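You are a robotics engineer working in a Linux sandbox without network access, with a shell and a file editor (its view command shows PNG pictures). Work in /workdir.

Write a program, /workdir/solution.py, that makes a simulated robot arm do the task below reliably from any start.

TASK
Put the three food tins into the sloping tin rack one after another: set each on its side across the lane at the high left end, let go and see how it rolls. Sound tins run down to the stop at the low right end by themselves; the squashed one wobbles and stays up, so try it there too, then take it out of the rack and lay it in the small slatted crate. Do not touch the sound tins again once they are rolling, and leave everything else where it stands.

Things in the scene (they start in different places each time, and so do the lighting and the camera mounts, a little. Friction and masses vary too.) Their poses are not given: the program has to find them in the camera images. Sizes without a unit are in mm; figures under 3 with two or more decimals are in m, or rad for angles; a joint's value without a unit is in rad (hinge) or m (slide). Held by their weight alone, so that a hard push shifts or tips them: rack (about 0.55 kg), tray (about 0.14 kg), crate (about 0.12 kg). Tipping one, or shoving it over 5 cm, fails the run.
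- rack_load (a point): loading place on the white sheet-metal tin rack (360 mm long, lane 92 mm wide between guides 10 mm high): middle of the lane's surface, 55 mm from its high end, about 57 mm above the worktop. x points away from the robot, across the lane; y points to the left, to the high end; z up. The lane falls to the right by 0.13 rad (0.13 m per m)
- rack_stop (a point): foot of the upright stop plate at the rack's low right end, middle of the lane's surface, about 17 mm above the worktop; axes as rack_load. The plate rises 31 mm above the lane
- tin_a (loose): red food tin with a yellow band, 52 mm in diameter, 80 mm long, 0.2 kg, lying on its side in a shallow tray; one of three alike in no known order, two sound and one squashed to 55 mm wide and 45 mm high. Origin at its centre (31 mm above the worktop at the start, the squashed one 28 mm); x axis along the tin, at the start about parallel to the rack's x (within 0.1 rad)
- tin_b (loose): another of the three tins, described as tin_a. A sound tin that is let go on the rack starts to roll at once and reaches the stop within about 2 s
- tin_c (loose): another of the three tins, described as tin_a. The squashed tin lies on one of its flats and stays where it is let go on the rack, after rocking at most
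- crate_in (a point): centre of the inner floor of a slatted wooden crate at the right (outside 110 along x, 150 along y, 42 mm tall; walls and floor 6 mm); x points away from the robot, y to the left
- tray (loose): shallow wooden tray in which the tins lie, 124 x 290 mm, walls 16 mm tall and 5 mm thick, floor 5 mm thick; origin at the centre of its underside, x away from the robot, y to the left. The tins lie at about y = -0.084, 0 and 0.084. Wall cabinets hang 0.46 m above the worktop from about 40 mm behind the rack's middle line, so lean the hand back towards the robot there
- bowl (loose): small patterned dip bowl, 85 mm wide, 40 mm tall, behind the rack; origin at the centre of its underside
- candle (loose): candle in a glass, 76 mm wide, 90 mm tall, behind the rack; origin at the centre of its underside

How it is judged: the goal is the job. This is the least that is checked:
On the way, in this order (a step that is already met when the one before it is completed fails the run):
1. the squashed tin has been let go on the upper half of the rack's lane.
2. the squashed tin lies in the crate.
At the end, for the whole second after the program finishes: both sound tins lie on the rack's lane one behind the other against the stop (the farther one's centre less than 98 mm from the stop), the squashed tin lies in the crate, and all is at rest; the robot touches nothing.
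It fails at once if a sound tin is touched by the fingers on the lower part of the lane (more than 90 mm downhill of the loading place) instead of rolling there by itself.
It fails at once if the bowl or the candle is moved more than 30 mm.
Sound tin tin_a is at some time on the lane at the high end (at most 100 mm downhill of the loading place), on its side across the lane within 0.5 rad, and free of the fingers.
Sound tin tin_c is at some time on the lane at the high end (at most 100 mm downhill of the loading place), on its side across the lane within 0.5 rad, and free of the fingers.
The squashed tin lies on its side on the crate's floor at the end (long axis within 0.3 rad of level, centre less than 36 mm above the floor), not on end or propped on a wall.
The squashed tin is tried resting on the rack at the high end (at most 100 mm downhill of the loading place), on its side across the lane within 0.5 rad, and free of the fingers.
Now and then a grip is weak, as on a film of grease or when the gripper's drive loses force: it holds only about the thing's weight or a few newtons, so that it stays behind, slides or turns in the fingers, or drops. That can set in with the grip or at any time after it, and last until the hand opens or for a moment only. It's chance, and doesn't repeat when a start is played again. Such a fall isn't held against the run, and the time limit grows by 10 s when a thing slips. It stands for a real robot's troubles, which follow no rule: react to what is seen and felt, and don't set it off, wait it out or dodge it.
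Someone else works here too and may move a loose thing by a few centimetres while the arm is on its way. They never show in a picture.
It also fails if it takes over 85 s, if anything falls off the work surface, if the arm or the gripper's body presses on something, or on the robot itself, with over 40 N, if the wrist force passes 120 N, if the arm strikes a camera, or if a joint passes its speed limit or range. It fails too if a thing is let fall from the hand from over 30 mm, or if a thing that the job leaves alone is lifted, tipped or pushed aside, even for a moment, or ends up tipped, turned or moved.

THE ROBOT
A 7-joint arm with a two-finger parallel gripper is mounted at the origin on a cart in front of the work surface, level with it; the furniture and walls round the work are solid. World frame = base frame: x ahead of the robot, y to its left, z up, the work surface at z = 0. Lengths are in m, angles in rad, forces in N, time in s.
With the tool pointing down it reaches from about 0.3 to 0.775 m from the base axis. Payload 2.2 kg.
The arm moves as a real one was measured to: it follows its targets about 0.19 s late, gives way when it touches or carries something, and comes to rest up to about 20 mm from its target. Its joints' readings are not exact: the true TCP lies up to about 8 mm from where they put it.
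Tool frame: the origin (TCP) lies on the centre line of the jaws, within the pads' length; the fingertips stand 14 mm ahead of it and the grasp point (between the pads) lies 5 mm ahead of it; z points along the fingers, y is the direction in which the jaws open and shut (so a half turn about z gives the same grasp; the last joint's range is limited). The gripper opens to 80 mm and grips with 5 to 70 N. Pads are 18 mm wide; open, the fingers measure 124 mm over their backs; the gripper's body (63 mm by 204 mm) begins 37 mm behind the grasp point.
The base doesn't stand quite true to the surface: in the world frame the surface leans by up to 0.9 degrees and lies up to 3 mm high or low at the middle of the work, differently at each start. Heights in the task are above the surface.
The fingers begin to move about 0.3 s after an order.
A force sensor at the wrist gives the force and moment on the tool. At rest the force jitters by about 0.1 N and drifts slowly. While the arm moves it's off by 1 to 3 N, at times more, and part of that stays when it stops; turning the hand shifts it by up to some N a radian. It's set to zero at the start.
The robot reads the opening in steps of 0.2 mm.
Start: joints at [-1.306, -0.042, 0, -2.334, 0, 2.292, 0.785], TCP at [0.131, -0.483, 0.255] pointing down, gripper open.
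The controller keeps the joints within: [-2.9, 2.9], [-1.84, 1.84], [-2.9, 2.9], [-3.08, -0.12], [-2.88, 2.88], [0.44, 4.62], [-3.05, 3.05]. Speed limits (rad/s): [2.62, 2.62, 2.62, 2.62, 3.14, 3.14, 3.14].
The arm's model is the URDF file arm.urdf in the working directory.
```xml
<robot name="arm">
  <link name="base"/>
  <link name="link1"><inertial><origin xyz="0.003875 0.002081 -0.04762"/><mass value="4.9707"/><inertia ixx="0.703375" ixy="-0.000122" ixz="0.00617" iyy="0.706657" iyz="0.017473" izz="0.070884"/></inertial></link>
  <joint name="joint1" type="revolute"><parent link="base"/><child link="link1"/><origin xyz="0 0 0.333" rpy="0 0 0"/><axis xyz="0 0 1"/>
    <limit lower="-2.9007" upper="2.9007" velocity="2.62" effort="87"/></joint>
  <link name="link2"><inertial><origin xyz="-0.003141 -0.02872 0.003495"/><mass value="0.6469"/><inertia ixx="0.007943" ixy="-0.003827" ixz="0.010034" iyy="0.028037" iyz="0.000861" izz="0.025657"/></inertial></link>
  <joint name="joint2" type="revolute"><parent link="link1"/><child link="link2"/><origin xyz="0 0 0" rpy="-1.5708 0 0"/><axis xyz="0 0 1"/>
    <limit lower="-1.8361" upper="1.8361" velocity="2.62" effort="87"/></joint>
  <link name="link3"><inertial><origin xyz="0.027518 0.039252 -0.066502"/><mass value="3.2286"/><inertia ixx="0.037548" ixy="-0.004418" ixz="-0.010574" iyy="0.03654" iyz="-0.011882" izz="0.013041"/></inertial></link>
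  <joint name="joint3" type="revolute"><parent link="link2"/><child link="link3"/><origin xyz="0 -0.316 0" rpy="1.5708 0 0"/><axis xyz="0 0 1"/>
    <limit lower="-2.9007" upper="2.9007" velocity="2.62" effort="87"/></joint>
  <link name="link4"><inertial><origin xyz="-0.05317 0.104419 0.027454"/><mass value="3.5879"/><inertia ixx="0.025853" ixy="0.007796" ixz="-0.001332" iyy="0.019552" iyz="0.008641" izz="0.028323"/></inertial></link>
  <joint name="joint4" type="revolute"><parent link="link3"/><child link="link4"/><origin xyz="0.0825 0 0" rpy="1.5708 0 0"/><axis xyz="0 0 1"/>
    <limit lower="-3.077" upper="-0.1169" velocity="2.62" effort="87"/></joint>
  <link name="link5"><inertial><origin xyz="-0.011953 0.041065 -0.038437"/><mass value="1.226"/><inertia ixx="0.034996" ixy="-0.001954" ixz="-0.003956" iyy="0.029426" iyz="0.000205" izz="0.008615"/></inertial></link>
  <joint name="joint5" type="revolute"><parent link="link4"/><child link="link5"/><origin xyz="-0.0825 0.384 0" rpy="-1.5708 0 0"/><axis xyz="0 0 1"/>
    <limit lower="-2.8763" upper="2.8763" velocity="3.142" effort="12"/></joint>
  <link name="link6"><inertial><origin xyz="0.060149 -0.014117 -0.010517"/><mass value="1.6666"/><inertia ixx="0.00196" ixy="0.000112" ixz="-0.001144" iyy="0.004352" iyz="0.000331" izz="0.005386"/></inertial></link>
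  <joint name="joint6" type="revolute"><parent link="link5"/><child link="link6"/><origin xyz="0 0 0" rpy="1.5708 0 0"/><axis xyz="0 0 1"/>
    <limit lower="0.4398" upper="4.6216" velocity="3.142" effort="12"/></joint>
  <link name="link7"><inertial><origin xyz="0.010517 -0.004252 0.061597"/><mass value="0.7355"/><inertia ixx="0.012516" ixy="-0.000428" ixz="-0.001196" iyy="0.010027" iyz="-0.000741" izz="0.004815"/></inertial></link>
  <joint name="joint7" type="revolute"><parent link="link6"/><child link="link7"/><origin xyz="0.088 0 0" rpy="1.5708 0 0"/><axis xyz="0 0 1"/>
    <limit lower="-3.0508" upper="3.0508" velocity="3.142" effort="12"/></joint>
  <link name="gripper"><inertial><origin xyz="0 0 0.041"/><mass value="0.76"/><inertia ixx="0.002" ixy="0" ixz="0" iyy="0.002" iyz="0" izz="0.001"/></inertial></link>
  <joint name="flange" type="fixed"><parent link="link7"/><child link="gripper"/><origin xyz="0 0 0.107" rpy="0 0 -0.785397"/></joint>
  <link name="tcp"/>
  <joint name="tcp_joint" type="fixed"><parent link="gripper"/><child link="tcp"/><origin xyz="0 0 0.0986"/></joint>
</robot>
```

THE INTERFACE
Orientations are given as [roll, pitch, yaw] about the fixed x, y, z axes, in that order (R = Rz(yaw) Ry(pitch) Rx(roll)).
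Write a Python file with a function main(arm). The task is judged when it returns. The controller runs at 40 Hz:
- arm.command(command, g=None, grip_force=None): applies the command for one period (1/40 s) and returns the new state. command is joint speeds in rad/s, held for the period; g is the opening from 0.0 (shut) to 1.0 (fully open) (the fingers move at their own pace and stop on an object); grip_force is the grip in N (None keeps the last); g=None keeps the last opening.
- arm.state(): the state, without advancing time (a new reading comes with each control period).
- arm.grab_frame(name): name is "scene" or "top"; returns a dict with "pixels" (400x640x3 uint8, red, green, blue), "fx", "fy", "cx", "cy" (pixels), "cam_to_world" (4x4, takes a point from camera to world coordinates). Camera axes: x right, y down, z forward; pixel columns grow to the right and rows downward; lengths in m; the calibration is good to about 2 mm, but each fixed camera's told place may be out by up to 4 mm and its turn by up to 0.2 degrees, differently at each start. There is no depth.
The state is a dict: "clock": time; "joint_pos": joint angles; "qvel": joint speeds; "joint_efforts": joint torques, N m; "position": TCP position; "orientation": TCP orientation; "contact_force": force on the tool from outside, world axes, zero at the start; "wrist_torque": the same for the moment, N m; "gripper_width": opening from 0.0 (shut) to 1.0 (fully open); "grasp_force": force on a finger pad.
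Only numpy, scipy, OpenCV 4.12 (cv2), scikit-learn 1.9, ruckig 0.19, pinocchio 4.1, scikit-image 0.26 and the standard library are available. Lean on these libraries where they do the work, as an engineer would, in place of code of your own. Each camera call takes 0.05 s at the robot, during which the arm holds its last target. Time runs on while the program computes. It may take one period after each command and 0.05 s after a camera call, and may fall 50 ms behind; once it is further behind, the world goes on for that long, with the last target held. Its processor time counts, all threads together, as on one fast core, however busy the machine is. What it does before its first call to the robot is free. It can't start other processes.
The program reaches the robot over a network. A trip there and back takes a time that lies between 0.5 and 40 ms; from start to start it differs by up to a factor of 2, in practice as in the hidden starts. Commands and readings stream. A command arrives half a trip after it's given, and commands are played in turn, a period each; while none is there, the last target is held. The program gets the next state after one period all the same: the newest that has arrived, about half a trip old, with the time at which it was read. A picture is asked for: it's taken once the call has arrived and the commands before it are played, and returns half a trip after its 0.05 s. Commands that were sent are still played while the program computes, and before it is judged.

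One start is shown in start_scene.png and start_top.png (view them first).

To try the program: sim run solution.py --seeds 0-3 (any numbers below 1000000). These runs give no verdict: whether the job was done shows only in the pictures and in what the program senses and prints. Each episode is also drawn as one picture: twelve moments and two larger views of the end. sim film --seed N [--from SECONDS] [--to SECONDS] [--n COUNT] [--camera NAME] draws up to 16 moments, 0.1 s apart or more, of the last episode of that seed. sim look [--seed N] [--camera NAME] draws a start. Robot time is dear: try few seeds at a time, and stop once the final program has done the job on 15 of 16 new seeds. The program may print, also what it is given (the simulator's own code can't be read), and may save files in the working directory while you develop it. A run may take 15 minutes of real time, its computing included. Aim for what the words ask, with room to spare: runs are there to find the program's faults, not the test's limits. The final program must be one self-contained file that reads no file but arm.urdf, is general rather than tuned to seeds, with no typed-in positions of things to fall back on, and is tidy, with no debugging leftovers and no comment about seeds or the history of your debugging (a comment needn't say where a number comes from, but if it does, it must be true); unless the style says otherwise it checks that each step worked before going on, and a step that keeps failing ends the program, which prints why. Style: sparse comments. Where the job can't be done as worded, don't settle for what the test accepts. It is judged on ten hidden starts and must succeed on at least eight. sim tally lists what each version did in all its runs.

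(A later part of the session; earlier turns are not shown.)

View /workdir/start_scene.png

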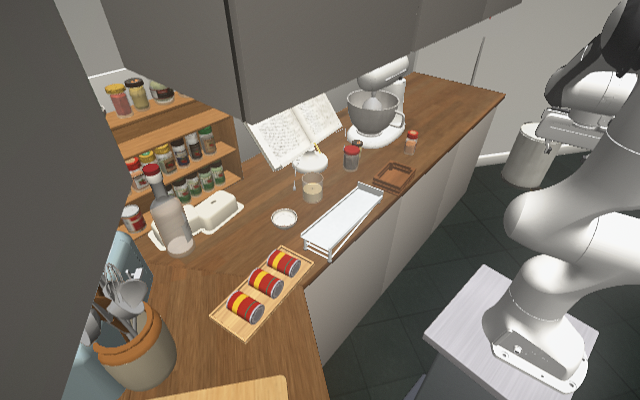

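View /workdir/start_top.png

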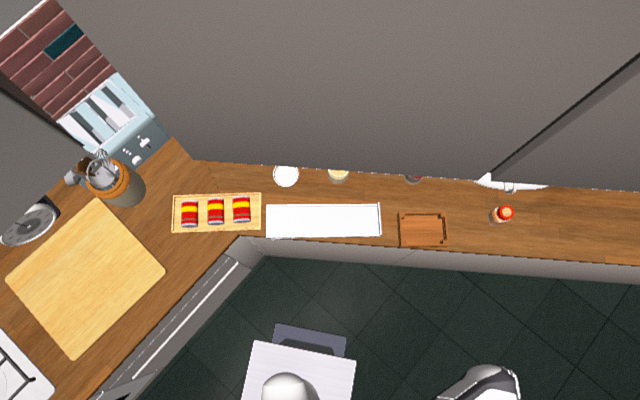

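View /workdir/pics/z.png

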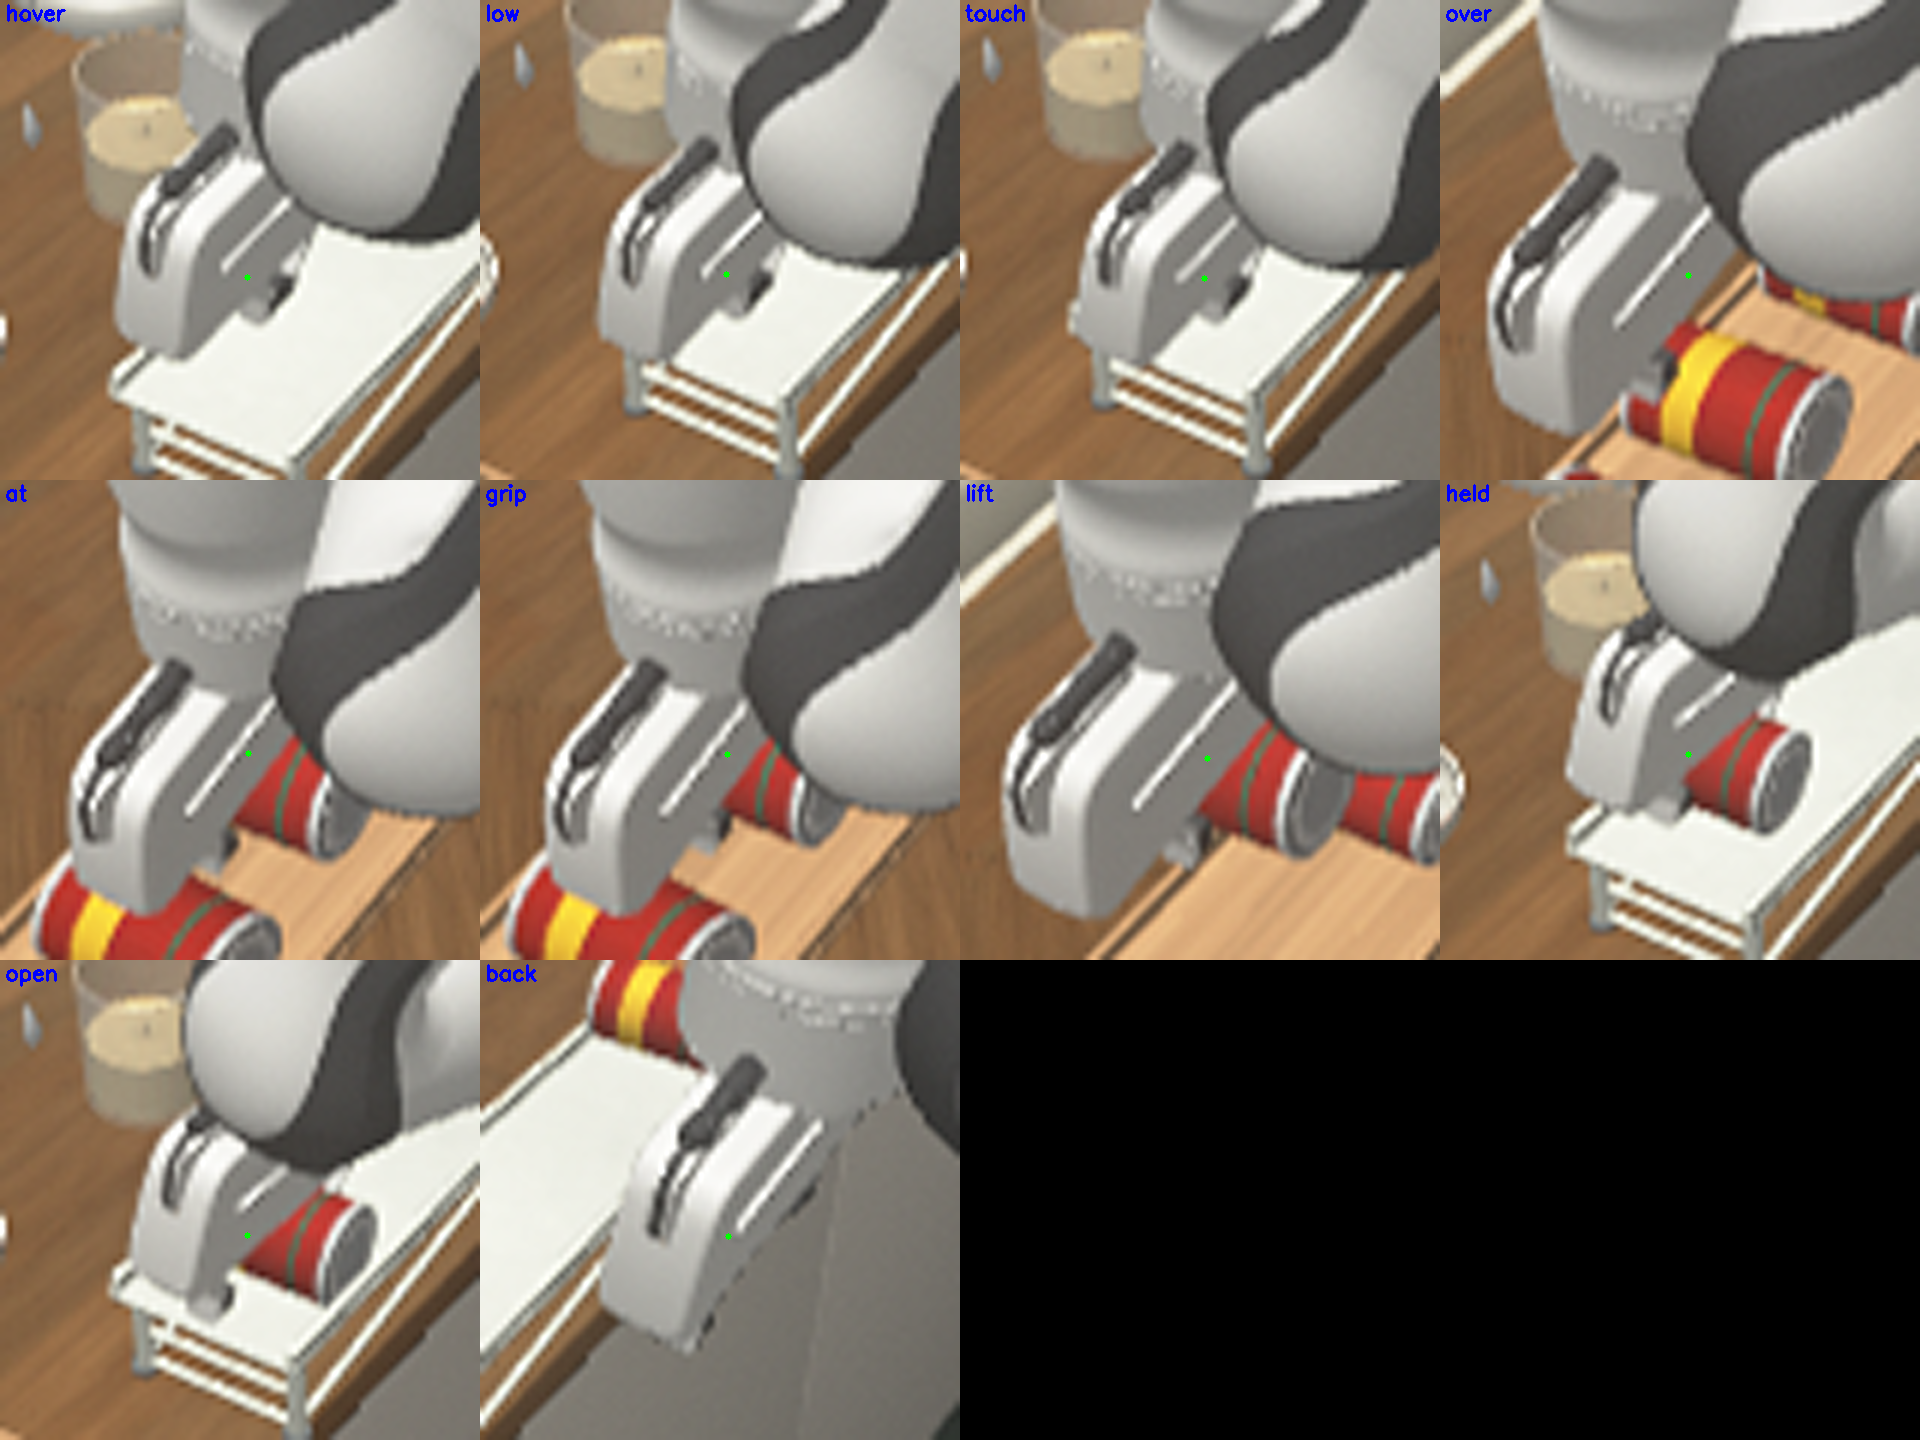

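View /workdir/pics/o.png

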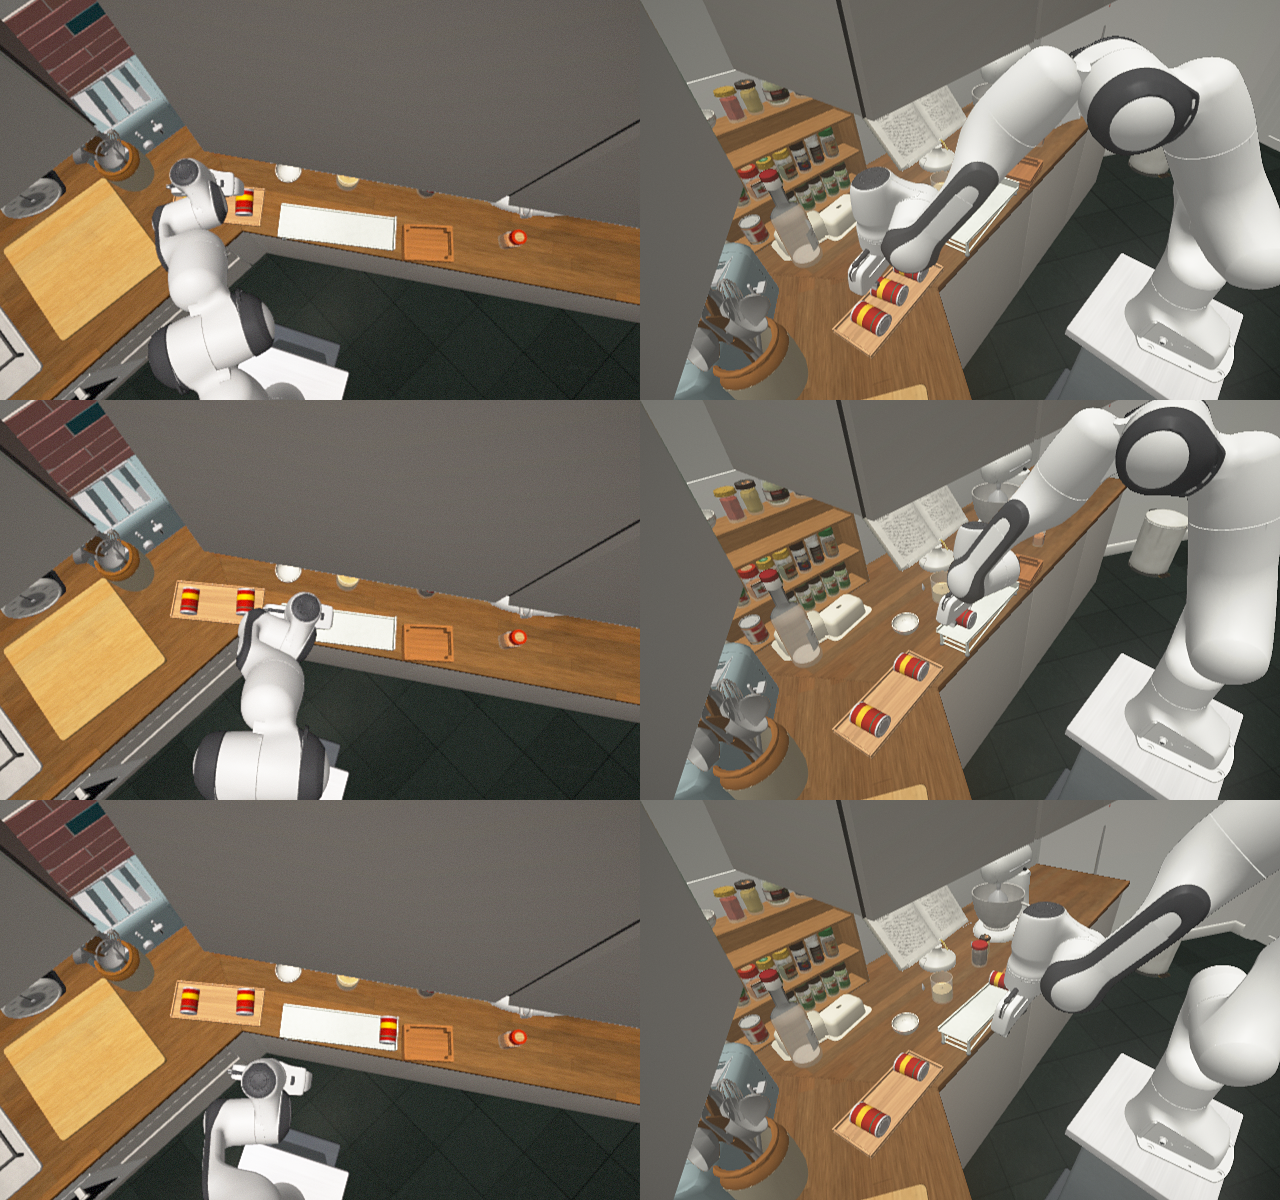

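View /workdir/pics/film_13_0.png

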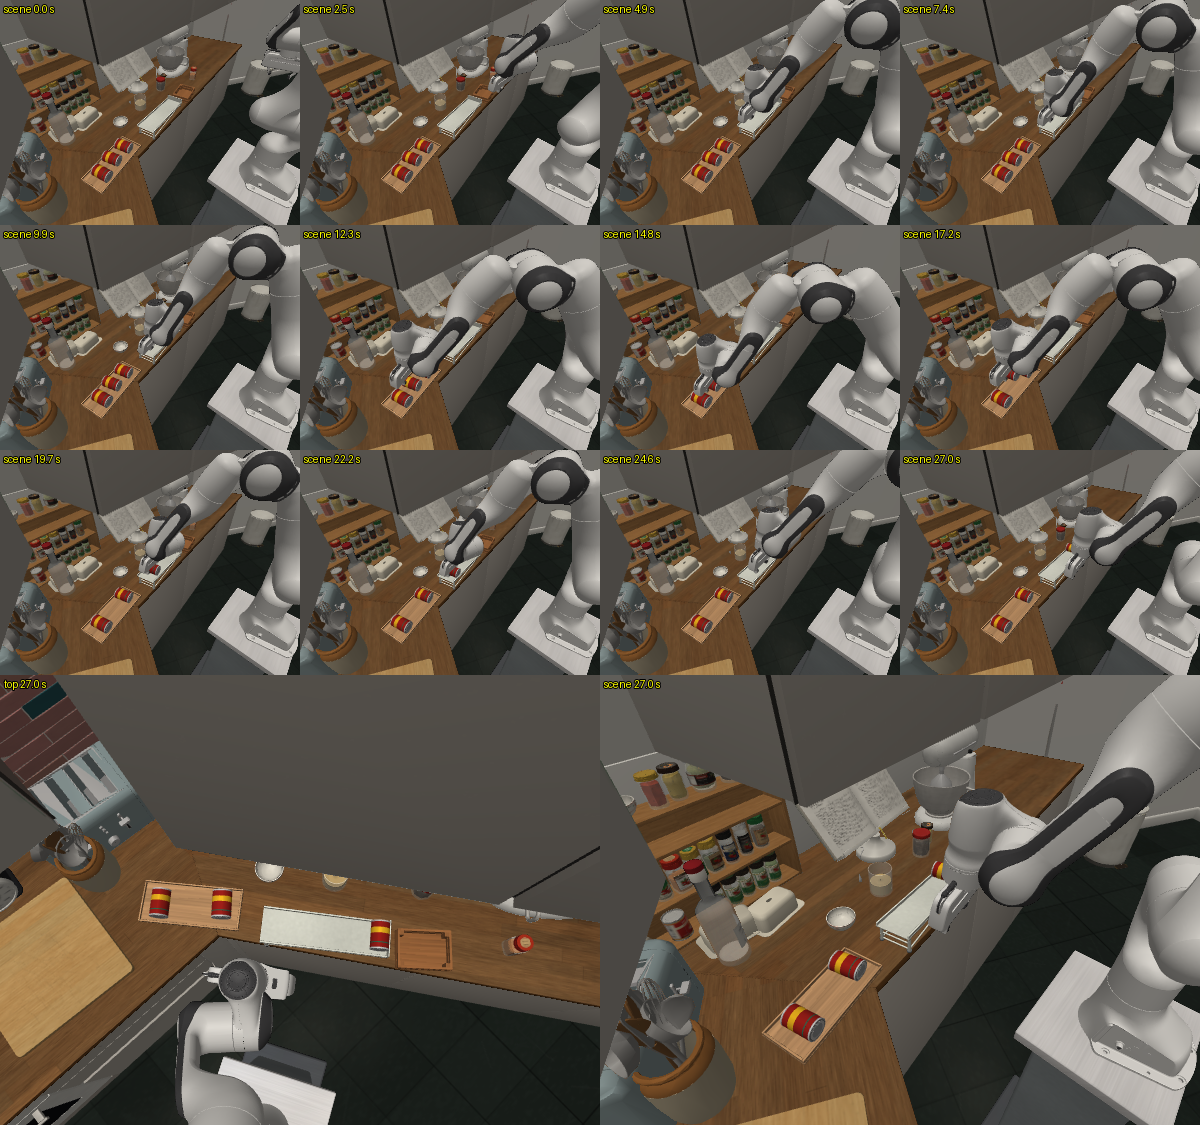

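```bash
cd /workdir; cat > id.py <<'E'
import pickle,numpy as np
from scipy.signal import savgol_filter as sg
np.set_printoptions(precision=4,suppress=True,linewidth=200)
F,L=pickle.load(open('data/e1.pkl','rb'))
t=L[:,0]; tt=np.arange(t[0],t[-1],.025)
for j in range(7):
    s=np.interp(tt,t,L[:,8+j]); q=np.interp(tt,t,L[:,15+j]); v=sg(q,7,3,1,.025); a=sg(q,9,3,2,.025)
    for d in (0,1,2,3,4):
        e=np.roll(s,d)-q; k=(abs(v)>.006)&(tt>.4)
        A=np.c_[v,a,np.sign(v),np.ones_like(v)][k]; c=np.linalg.lstsq(A,e[k],rcond=None)[0]
        print(j,d,c,round((A@c-e[k]).std()*1000,2))
i=np.searchsorted(t,8.2)
print(np.c_[t,L[:,[9,16,11,18,13,20]]*1000][i:i+70:2].round(1))
E
python3 id.py
```

```text
0 0 [0.1631 0.0178 0.0135 0.0021] 5.7
0 1 [0.1421 0.014  0.0127 0.0018] 5.07
0 2 [0.1203 0.0107 0.0121 0.0016] 4.79
0 3 [0.0977 0.0079 0.0116 0.0015] 4.75
0 4 [0.0745 0.0056 0.0112 0.0014] 4.84
1 0 [ 0.2168  0.0308  0.0237 -0.0119] 10.88
1 1 [ 0.2026  0.0257  0.0222 -0.0117] 9.35
1 2 [ 0.1869  0.0207  0.0209 -0.0116] 8.52
1 3 [ 0.1697  0.016   0.0196 -0.0115] 8.31
1 4 [ 0.151   0.0116  0.0184 -0.0115] 8.55
2 0 [-0.0463  0.0203  0.008  -0.0013] 7.54
2 1 [-0.0443  0.019   0.0079 -0.0012] 7.45
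2 2 [-0.0441  0.0177  0.0078 -0.0012] 7.35
2 3 [-0.0453  0.0165  0.0076 -0.0012] 7.26
2 4 [-0.0477  0.0154  0.0075 -0.0012] 7.17
3 0 [ 0.2336  0.0278  0.0174 -0.0065] 10.33
3 1 [ 0.215   0.0222  0.0171 -0.0065] 9.59
3 2 [ 0.1948  0.0169  0.0169 -0.0064] 9.13
3 3 [ 0.1733  0.012   0.0168 -0.0064] 8.87
3 4 [ 0.1505  0.0075  0.0168 -0.0063] 8.7
4 0 [0.1622 0.0118 0.0222 0.003 ] 2.78
4 1 [0.1401 0.0082 0.0219 0.003 ] 2.37
4 2 [0.1172 0.005  0.0217 0.003 ] 2.19
4 3 [0.0934 0.0022 0.0216 0.003 ] 2.17
4 4 [ 0.069  -0.0001  0.0214  0.0031] 2.27
5 0 [ 0.1557  0.0176  0.0263 -0.0025] 7.31
5 1 [ 0.14    0.0145  0.0257 -0.0026] 6.63
5 2 [ 0.1228  0.0116  0.0251 -0.0028] 6.16
5 3 [ 0.1041  0.0088  0.0246 -0.0029] 5.86
5 4 [ 0.0841  0.0063  0.0241 -0.0029] 5.69
6 0 [0.1644 0.0151 0.0308 0.0001] 8.39
6 1 [0.1437 0.0114 0.0301 0.0001] 8.06
6 2 [0.1221 0.0081 0.0295 0.0001] 7.96
6 3 [0.0995 0.0052 0.029  0.0001] 7.99
6 4 [0.0762 0.0029 0.0286 0.    ] 8.11
[[    8.2   382.7   400.2 -2321.9 -2314.5  2837.4  2840.6]
 [    8.3   380.4   400.2 -2323.7 -2314.6  2835.9  2840.6]
 [    8.4   378.8   400.  -2325.3 -2314.5  2835.   2840.6]
 [    8.5   378.    399.9 -2326.8 -2314.6  2834.8  2840.6]
 [    8.5   377.2   399.8 -2328.2 -2314.6  2834.6  2840.6]
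 [    8.6   376.4   399.7 -2329.7 -2314.6  2834.4  2840.6]
 [    8.6   375.8   399.7 -2331.2 -2314.5  2834.2  2840.6]
 [    8.7   375.3   399.7 -2332.6 -2314.5  2834.2  2840.6]
 [    8.7   375.1   399.7 -2334.  -2314.6  2834.4  2840.6]
 [    8.8   375.1   399.7 -2335.3 -2314.6  2834.8  2840.6]
 [    8.8   375.3   399.7 -2336.6 -2314.6  2835.4  2840.6]
 [    8.9   375.8   399.7 -2337.9 -2314.6  2836.1  2840.6]
 [    8.9   376.5   399.7 -2339.1 -2314.6  2837.1  2840.6]
 [    9.    377.5   399.7 -2340.2 -2315.   2838.2  2840.6]
 [    9.    378.6   399.7 -2341.3 -2315.6  2839.6  2840.6]
 [    9.1   380.    399.7 -2342.1 -2316.8  2841.1  2840.6]
 [    9.1   381.7   399.6 -2342.8 -2318.1  2842.8  2840.6]
 [    9.2   383.6   399.6 -2343.2 -2319.5  2844.7  2840.6]
 [    9.2   385.7   399.7 -2343.3 -2321.   2846.8  2840.6]
 [    9.3   388.    399.7 -2343.2 -2322.5  2849.   2840.6]
 [    9.3   390.6   399.7 -2342.8 -2323.9  2851.5  2840.6]
 [    9.4   393.4   399.7 -2342.1 -2325.1  2854.1  2840.6]
 [    9.4   396.4   399.7 -2341.3 -2326.   2857.   2840.6]
 [    9.5   399.7   399.7 -2340.2 -2326.   2860.   2840.6]
 [    9.5   403.2   399.7 -2339.2 -2326.   2863.2  2840.6]
 [    9.6   407.    399.7 -2338.  -2326.   2866.6  2840.6]
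 [    9.6   411.    399.7 -2336.9 -2326.   2870.2  2840.6]
 [    9.7   415.2   399.9 -2335.7 -2326.   2873.9  2840.6]
 [    9.7   419.6   400.2 -2334.4 -2326.   2877.8  2841.3]
 [    9.8   424.2   400.5 -2333.1 -2326.   2881.8  2842. ]
 [    9.8   424.2   400.7 -2333.1 -2326.   2881.8  2842.5]
 [    9.9   424.2   400.8 -2333.1 -2326.   2881.8  2842.8]
 [    9.9   424.2   400.8 -2333.1 -2326.1  2881.8  2842.9]
 [   10.    424.2   400.8 -2333.1 -2326.1  2881.8  2843. ]
 [   10.    424.2   400.8 -2333.1 -2326.1  2881.8  2843. ]]
```

```bash
cd /workdir; cat > id.py <<'E'
import pickle,numpy as np,pinocchio as pin
from scipy.signal import savgol_filter as sg
from scipy.optimize import least_squares
np.set_printoptions(precision=3,suppress=True,linewidth=200)
F,L=pickle.load(open('data/e1.pkl','rb'))
m=pin.buildModelFromUrdf('arm.urdf'); D=m.createData(); fid=m.getFrameId('tcp')
t=L[:,0]; tt=np.arange(t[0],t[-1],.025)
Q=np.array([np.interp(tt,t,L[:,15+j]) for j in range(7)]).T
V=sg(Q,7,3,1,.025,axis=0); A=sg(Q,9,3,2,.025,axis=0)
J=np.array([pin.computeFrameJacobian(m,D,q,fid,pin.LOCAL_WORLD_ALIGNED) for q in Q])
Tau=np.array([pin.rnea(m,D,q,v,a).copy()-pin.computeGeneralizedGravity(m,D,q) for q,v,a in zip(Q,V,A)])
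ok=(tt>.4)&~((tt>9.5)&(tt<10.7))&~((tt>15.5)&(tt<23.5))
mask=(abs(V)>.008)&ok[:,None]
Jt=J[:,:3];Jr=J[:,3:]
G1=np.einsum('nki,nkj->nij',Jt,Jt);G2=np.einsum('nki,nkj->nij',Jr,Jr)
for d in (0,.025,.05,.075,.1):
    S=np.array([np.interp(tt-d,t,L[:,8+j]) for j in range(7)]).T
    def res(x):
        K=np.diag(x[:7])+x[7]*G1+x[8]*G2; Dm=np.diag(x[9:16])+x[16]*G1+x[17]*G2
        tau=Tau+A*x[32]+np.einsum('nij,nj->ni',Dm,V)+x[18:25]*np.sign(V)+x[25:32]
        return np.r_[(np.einsum('nij,nj->ni',K,S-Q)-tau)[mask]/np.broadcast_to(np.array([1,1,1,1,.3,.3,.2]),Q.shape)[mask],(x[:7]-x0[:7])*3]
    x0=np.r_[40,30,50,25,35,25,10,400,15,4,6,5,5,3,2,1,37,2,[.5]*7,[0]*7,.1]
    r=least_squares(res,x0); x=r.x
    print(d,r.fun.std(),'K',x[:9],'\n D',x[9:18],'\n f',x[18:25],'b',x[25:])
E
python3 id.py
```

```text
0 0.47761028081967927 K [ 39.966  29.805  49.999  24.465  34.768  24.532  10.638 124.384   5.761] 
 D [ 7.6    6.685 -3.803  6.494  5.507  3.39   1.721 15.55   1.262] 
 f [0.681 0.894 0.706 0.547 0.775 0.814 0.39 ] b [ 0.078 -0.445  0.1    0.073  0.152 -0.021  0.035  0.234]
0.025 0.3968352178033156 K [ 40.007  29.907  49.997  24.656  34.894  24.755  10.377 161.366   8.483] 
 D [ 6.709  6.375 -2.431  6.079  4.76   2.906  1.459 18.964  1.567] 
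 f [0.674 0.859 0.679 0.623 0.757 0.874 0.407] b [-0.003 -0.498  0.058  0.098  0.162 -0.016  0.037  0.167]
0.05 0.3444610713949162 K [ 40.036  29.969  49.996  24.811  34.965  24.924  10.178 204.864  12.624] 
 D [ 5.805  6.05  -1.287  5.626  3.953  2.323  1.203 21.44   1.943] 
 f [0.674 0.82  0.655 0.713 0.731 0.96  0.446] b [-0.101 -0.556 -0.     0.122  0.173 -0.008  0.041  0.104]
0.075 0.3436513234381186 K [ 40.055  30.003  49.995  24.922  34.995  25.034   9.991 250.874  17.936] 
 D [ 4.89   5.709 -0.62   5.133  3.094  1.661  0.951 22.077  2.25 ] 
 f [0.68  0.776 0.634 0.807 0.691 1.065 0.498] b [-0.213 -0.612 -0.077  0.141  0.177  0.002  0.046  0.043]
0.1 0.4115499970769417 K [ 40.064  30.023  49.992  24.981  34.995  25.082   9.742 287.309  21.452] 
 D [ 3.854  5.282 -1.195  4.594  2.21   1.001  0.714 20.114  2.115] 
 f [0.678 0.73  0.592 0.867 0.638 1.134 0.526] b [-0.306 -0.649 -0.172  0.144  0.15   0.007  0.043 -0.016]
```

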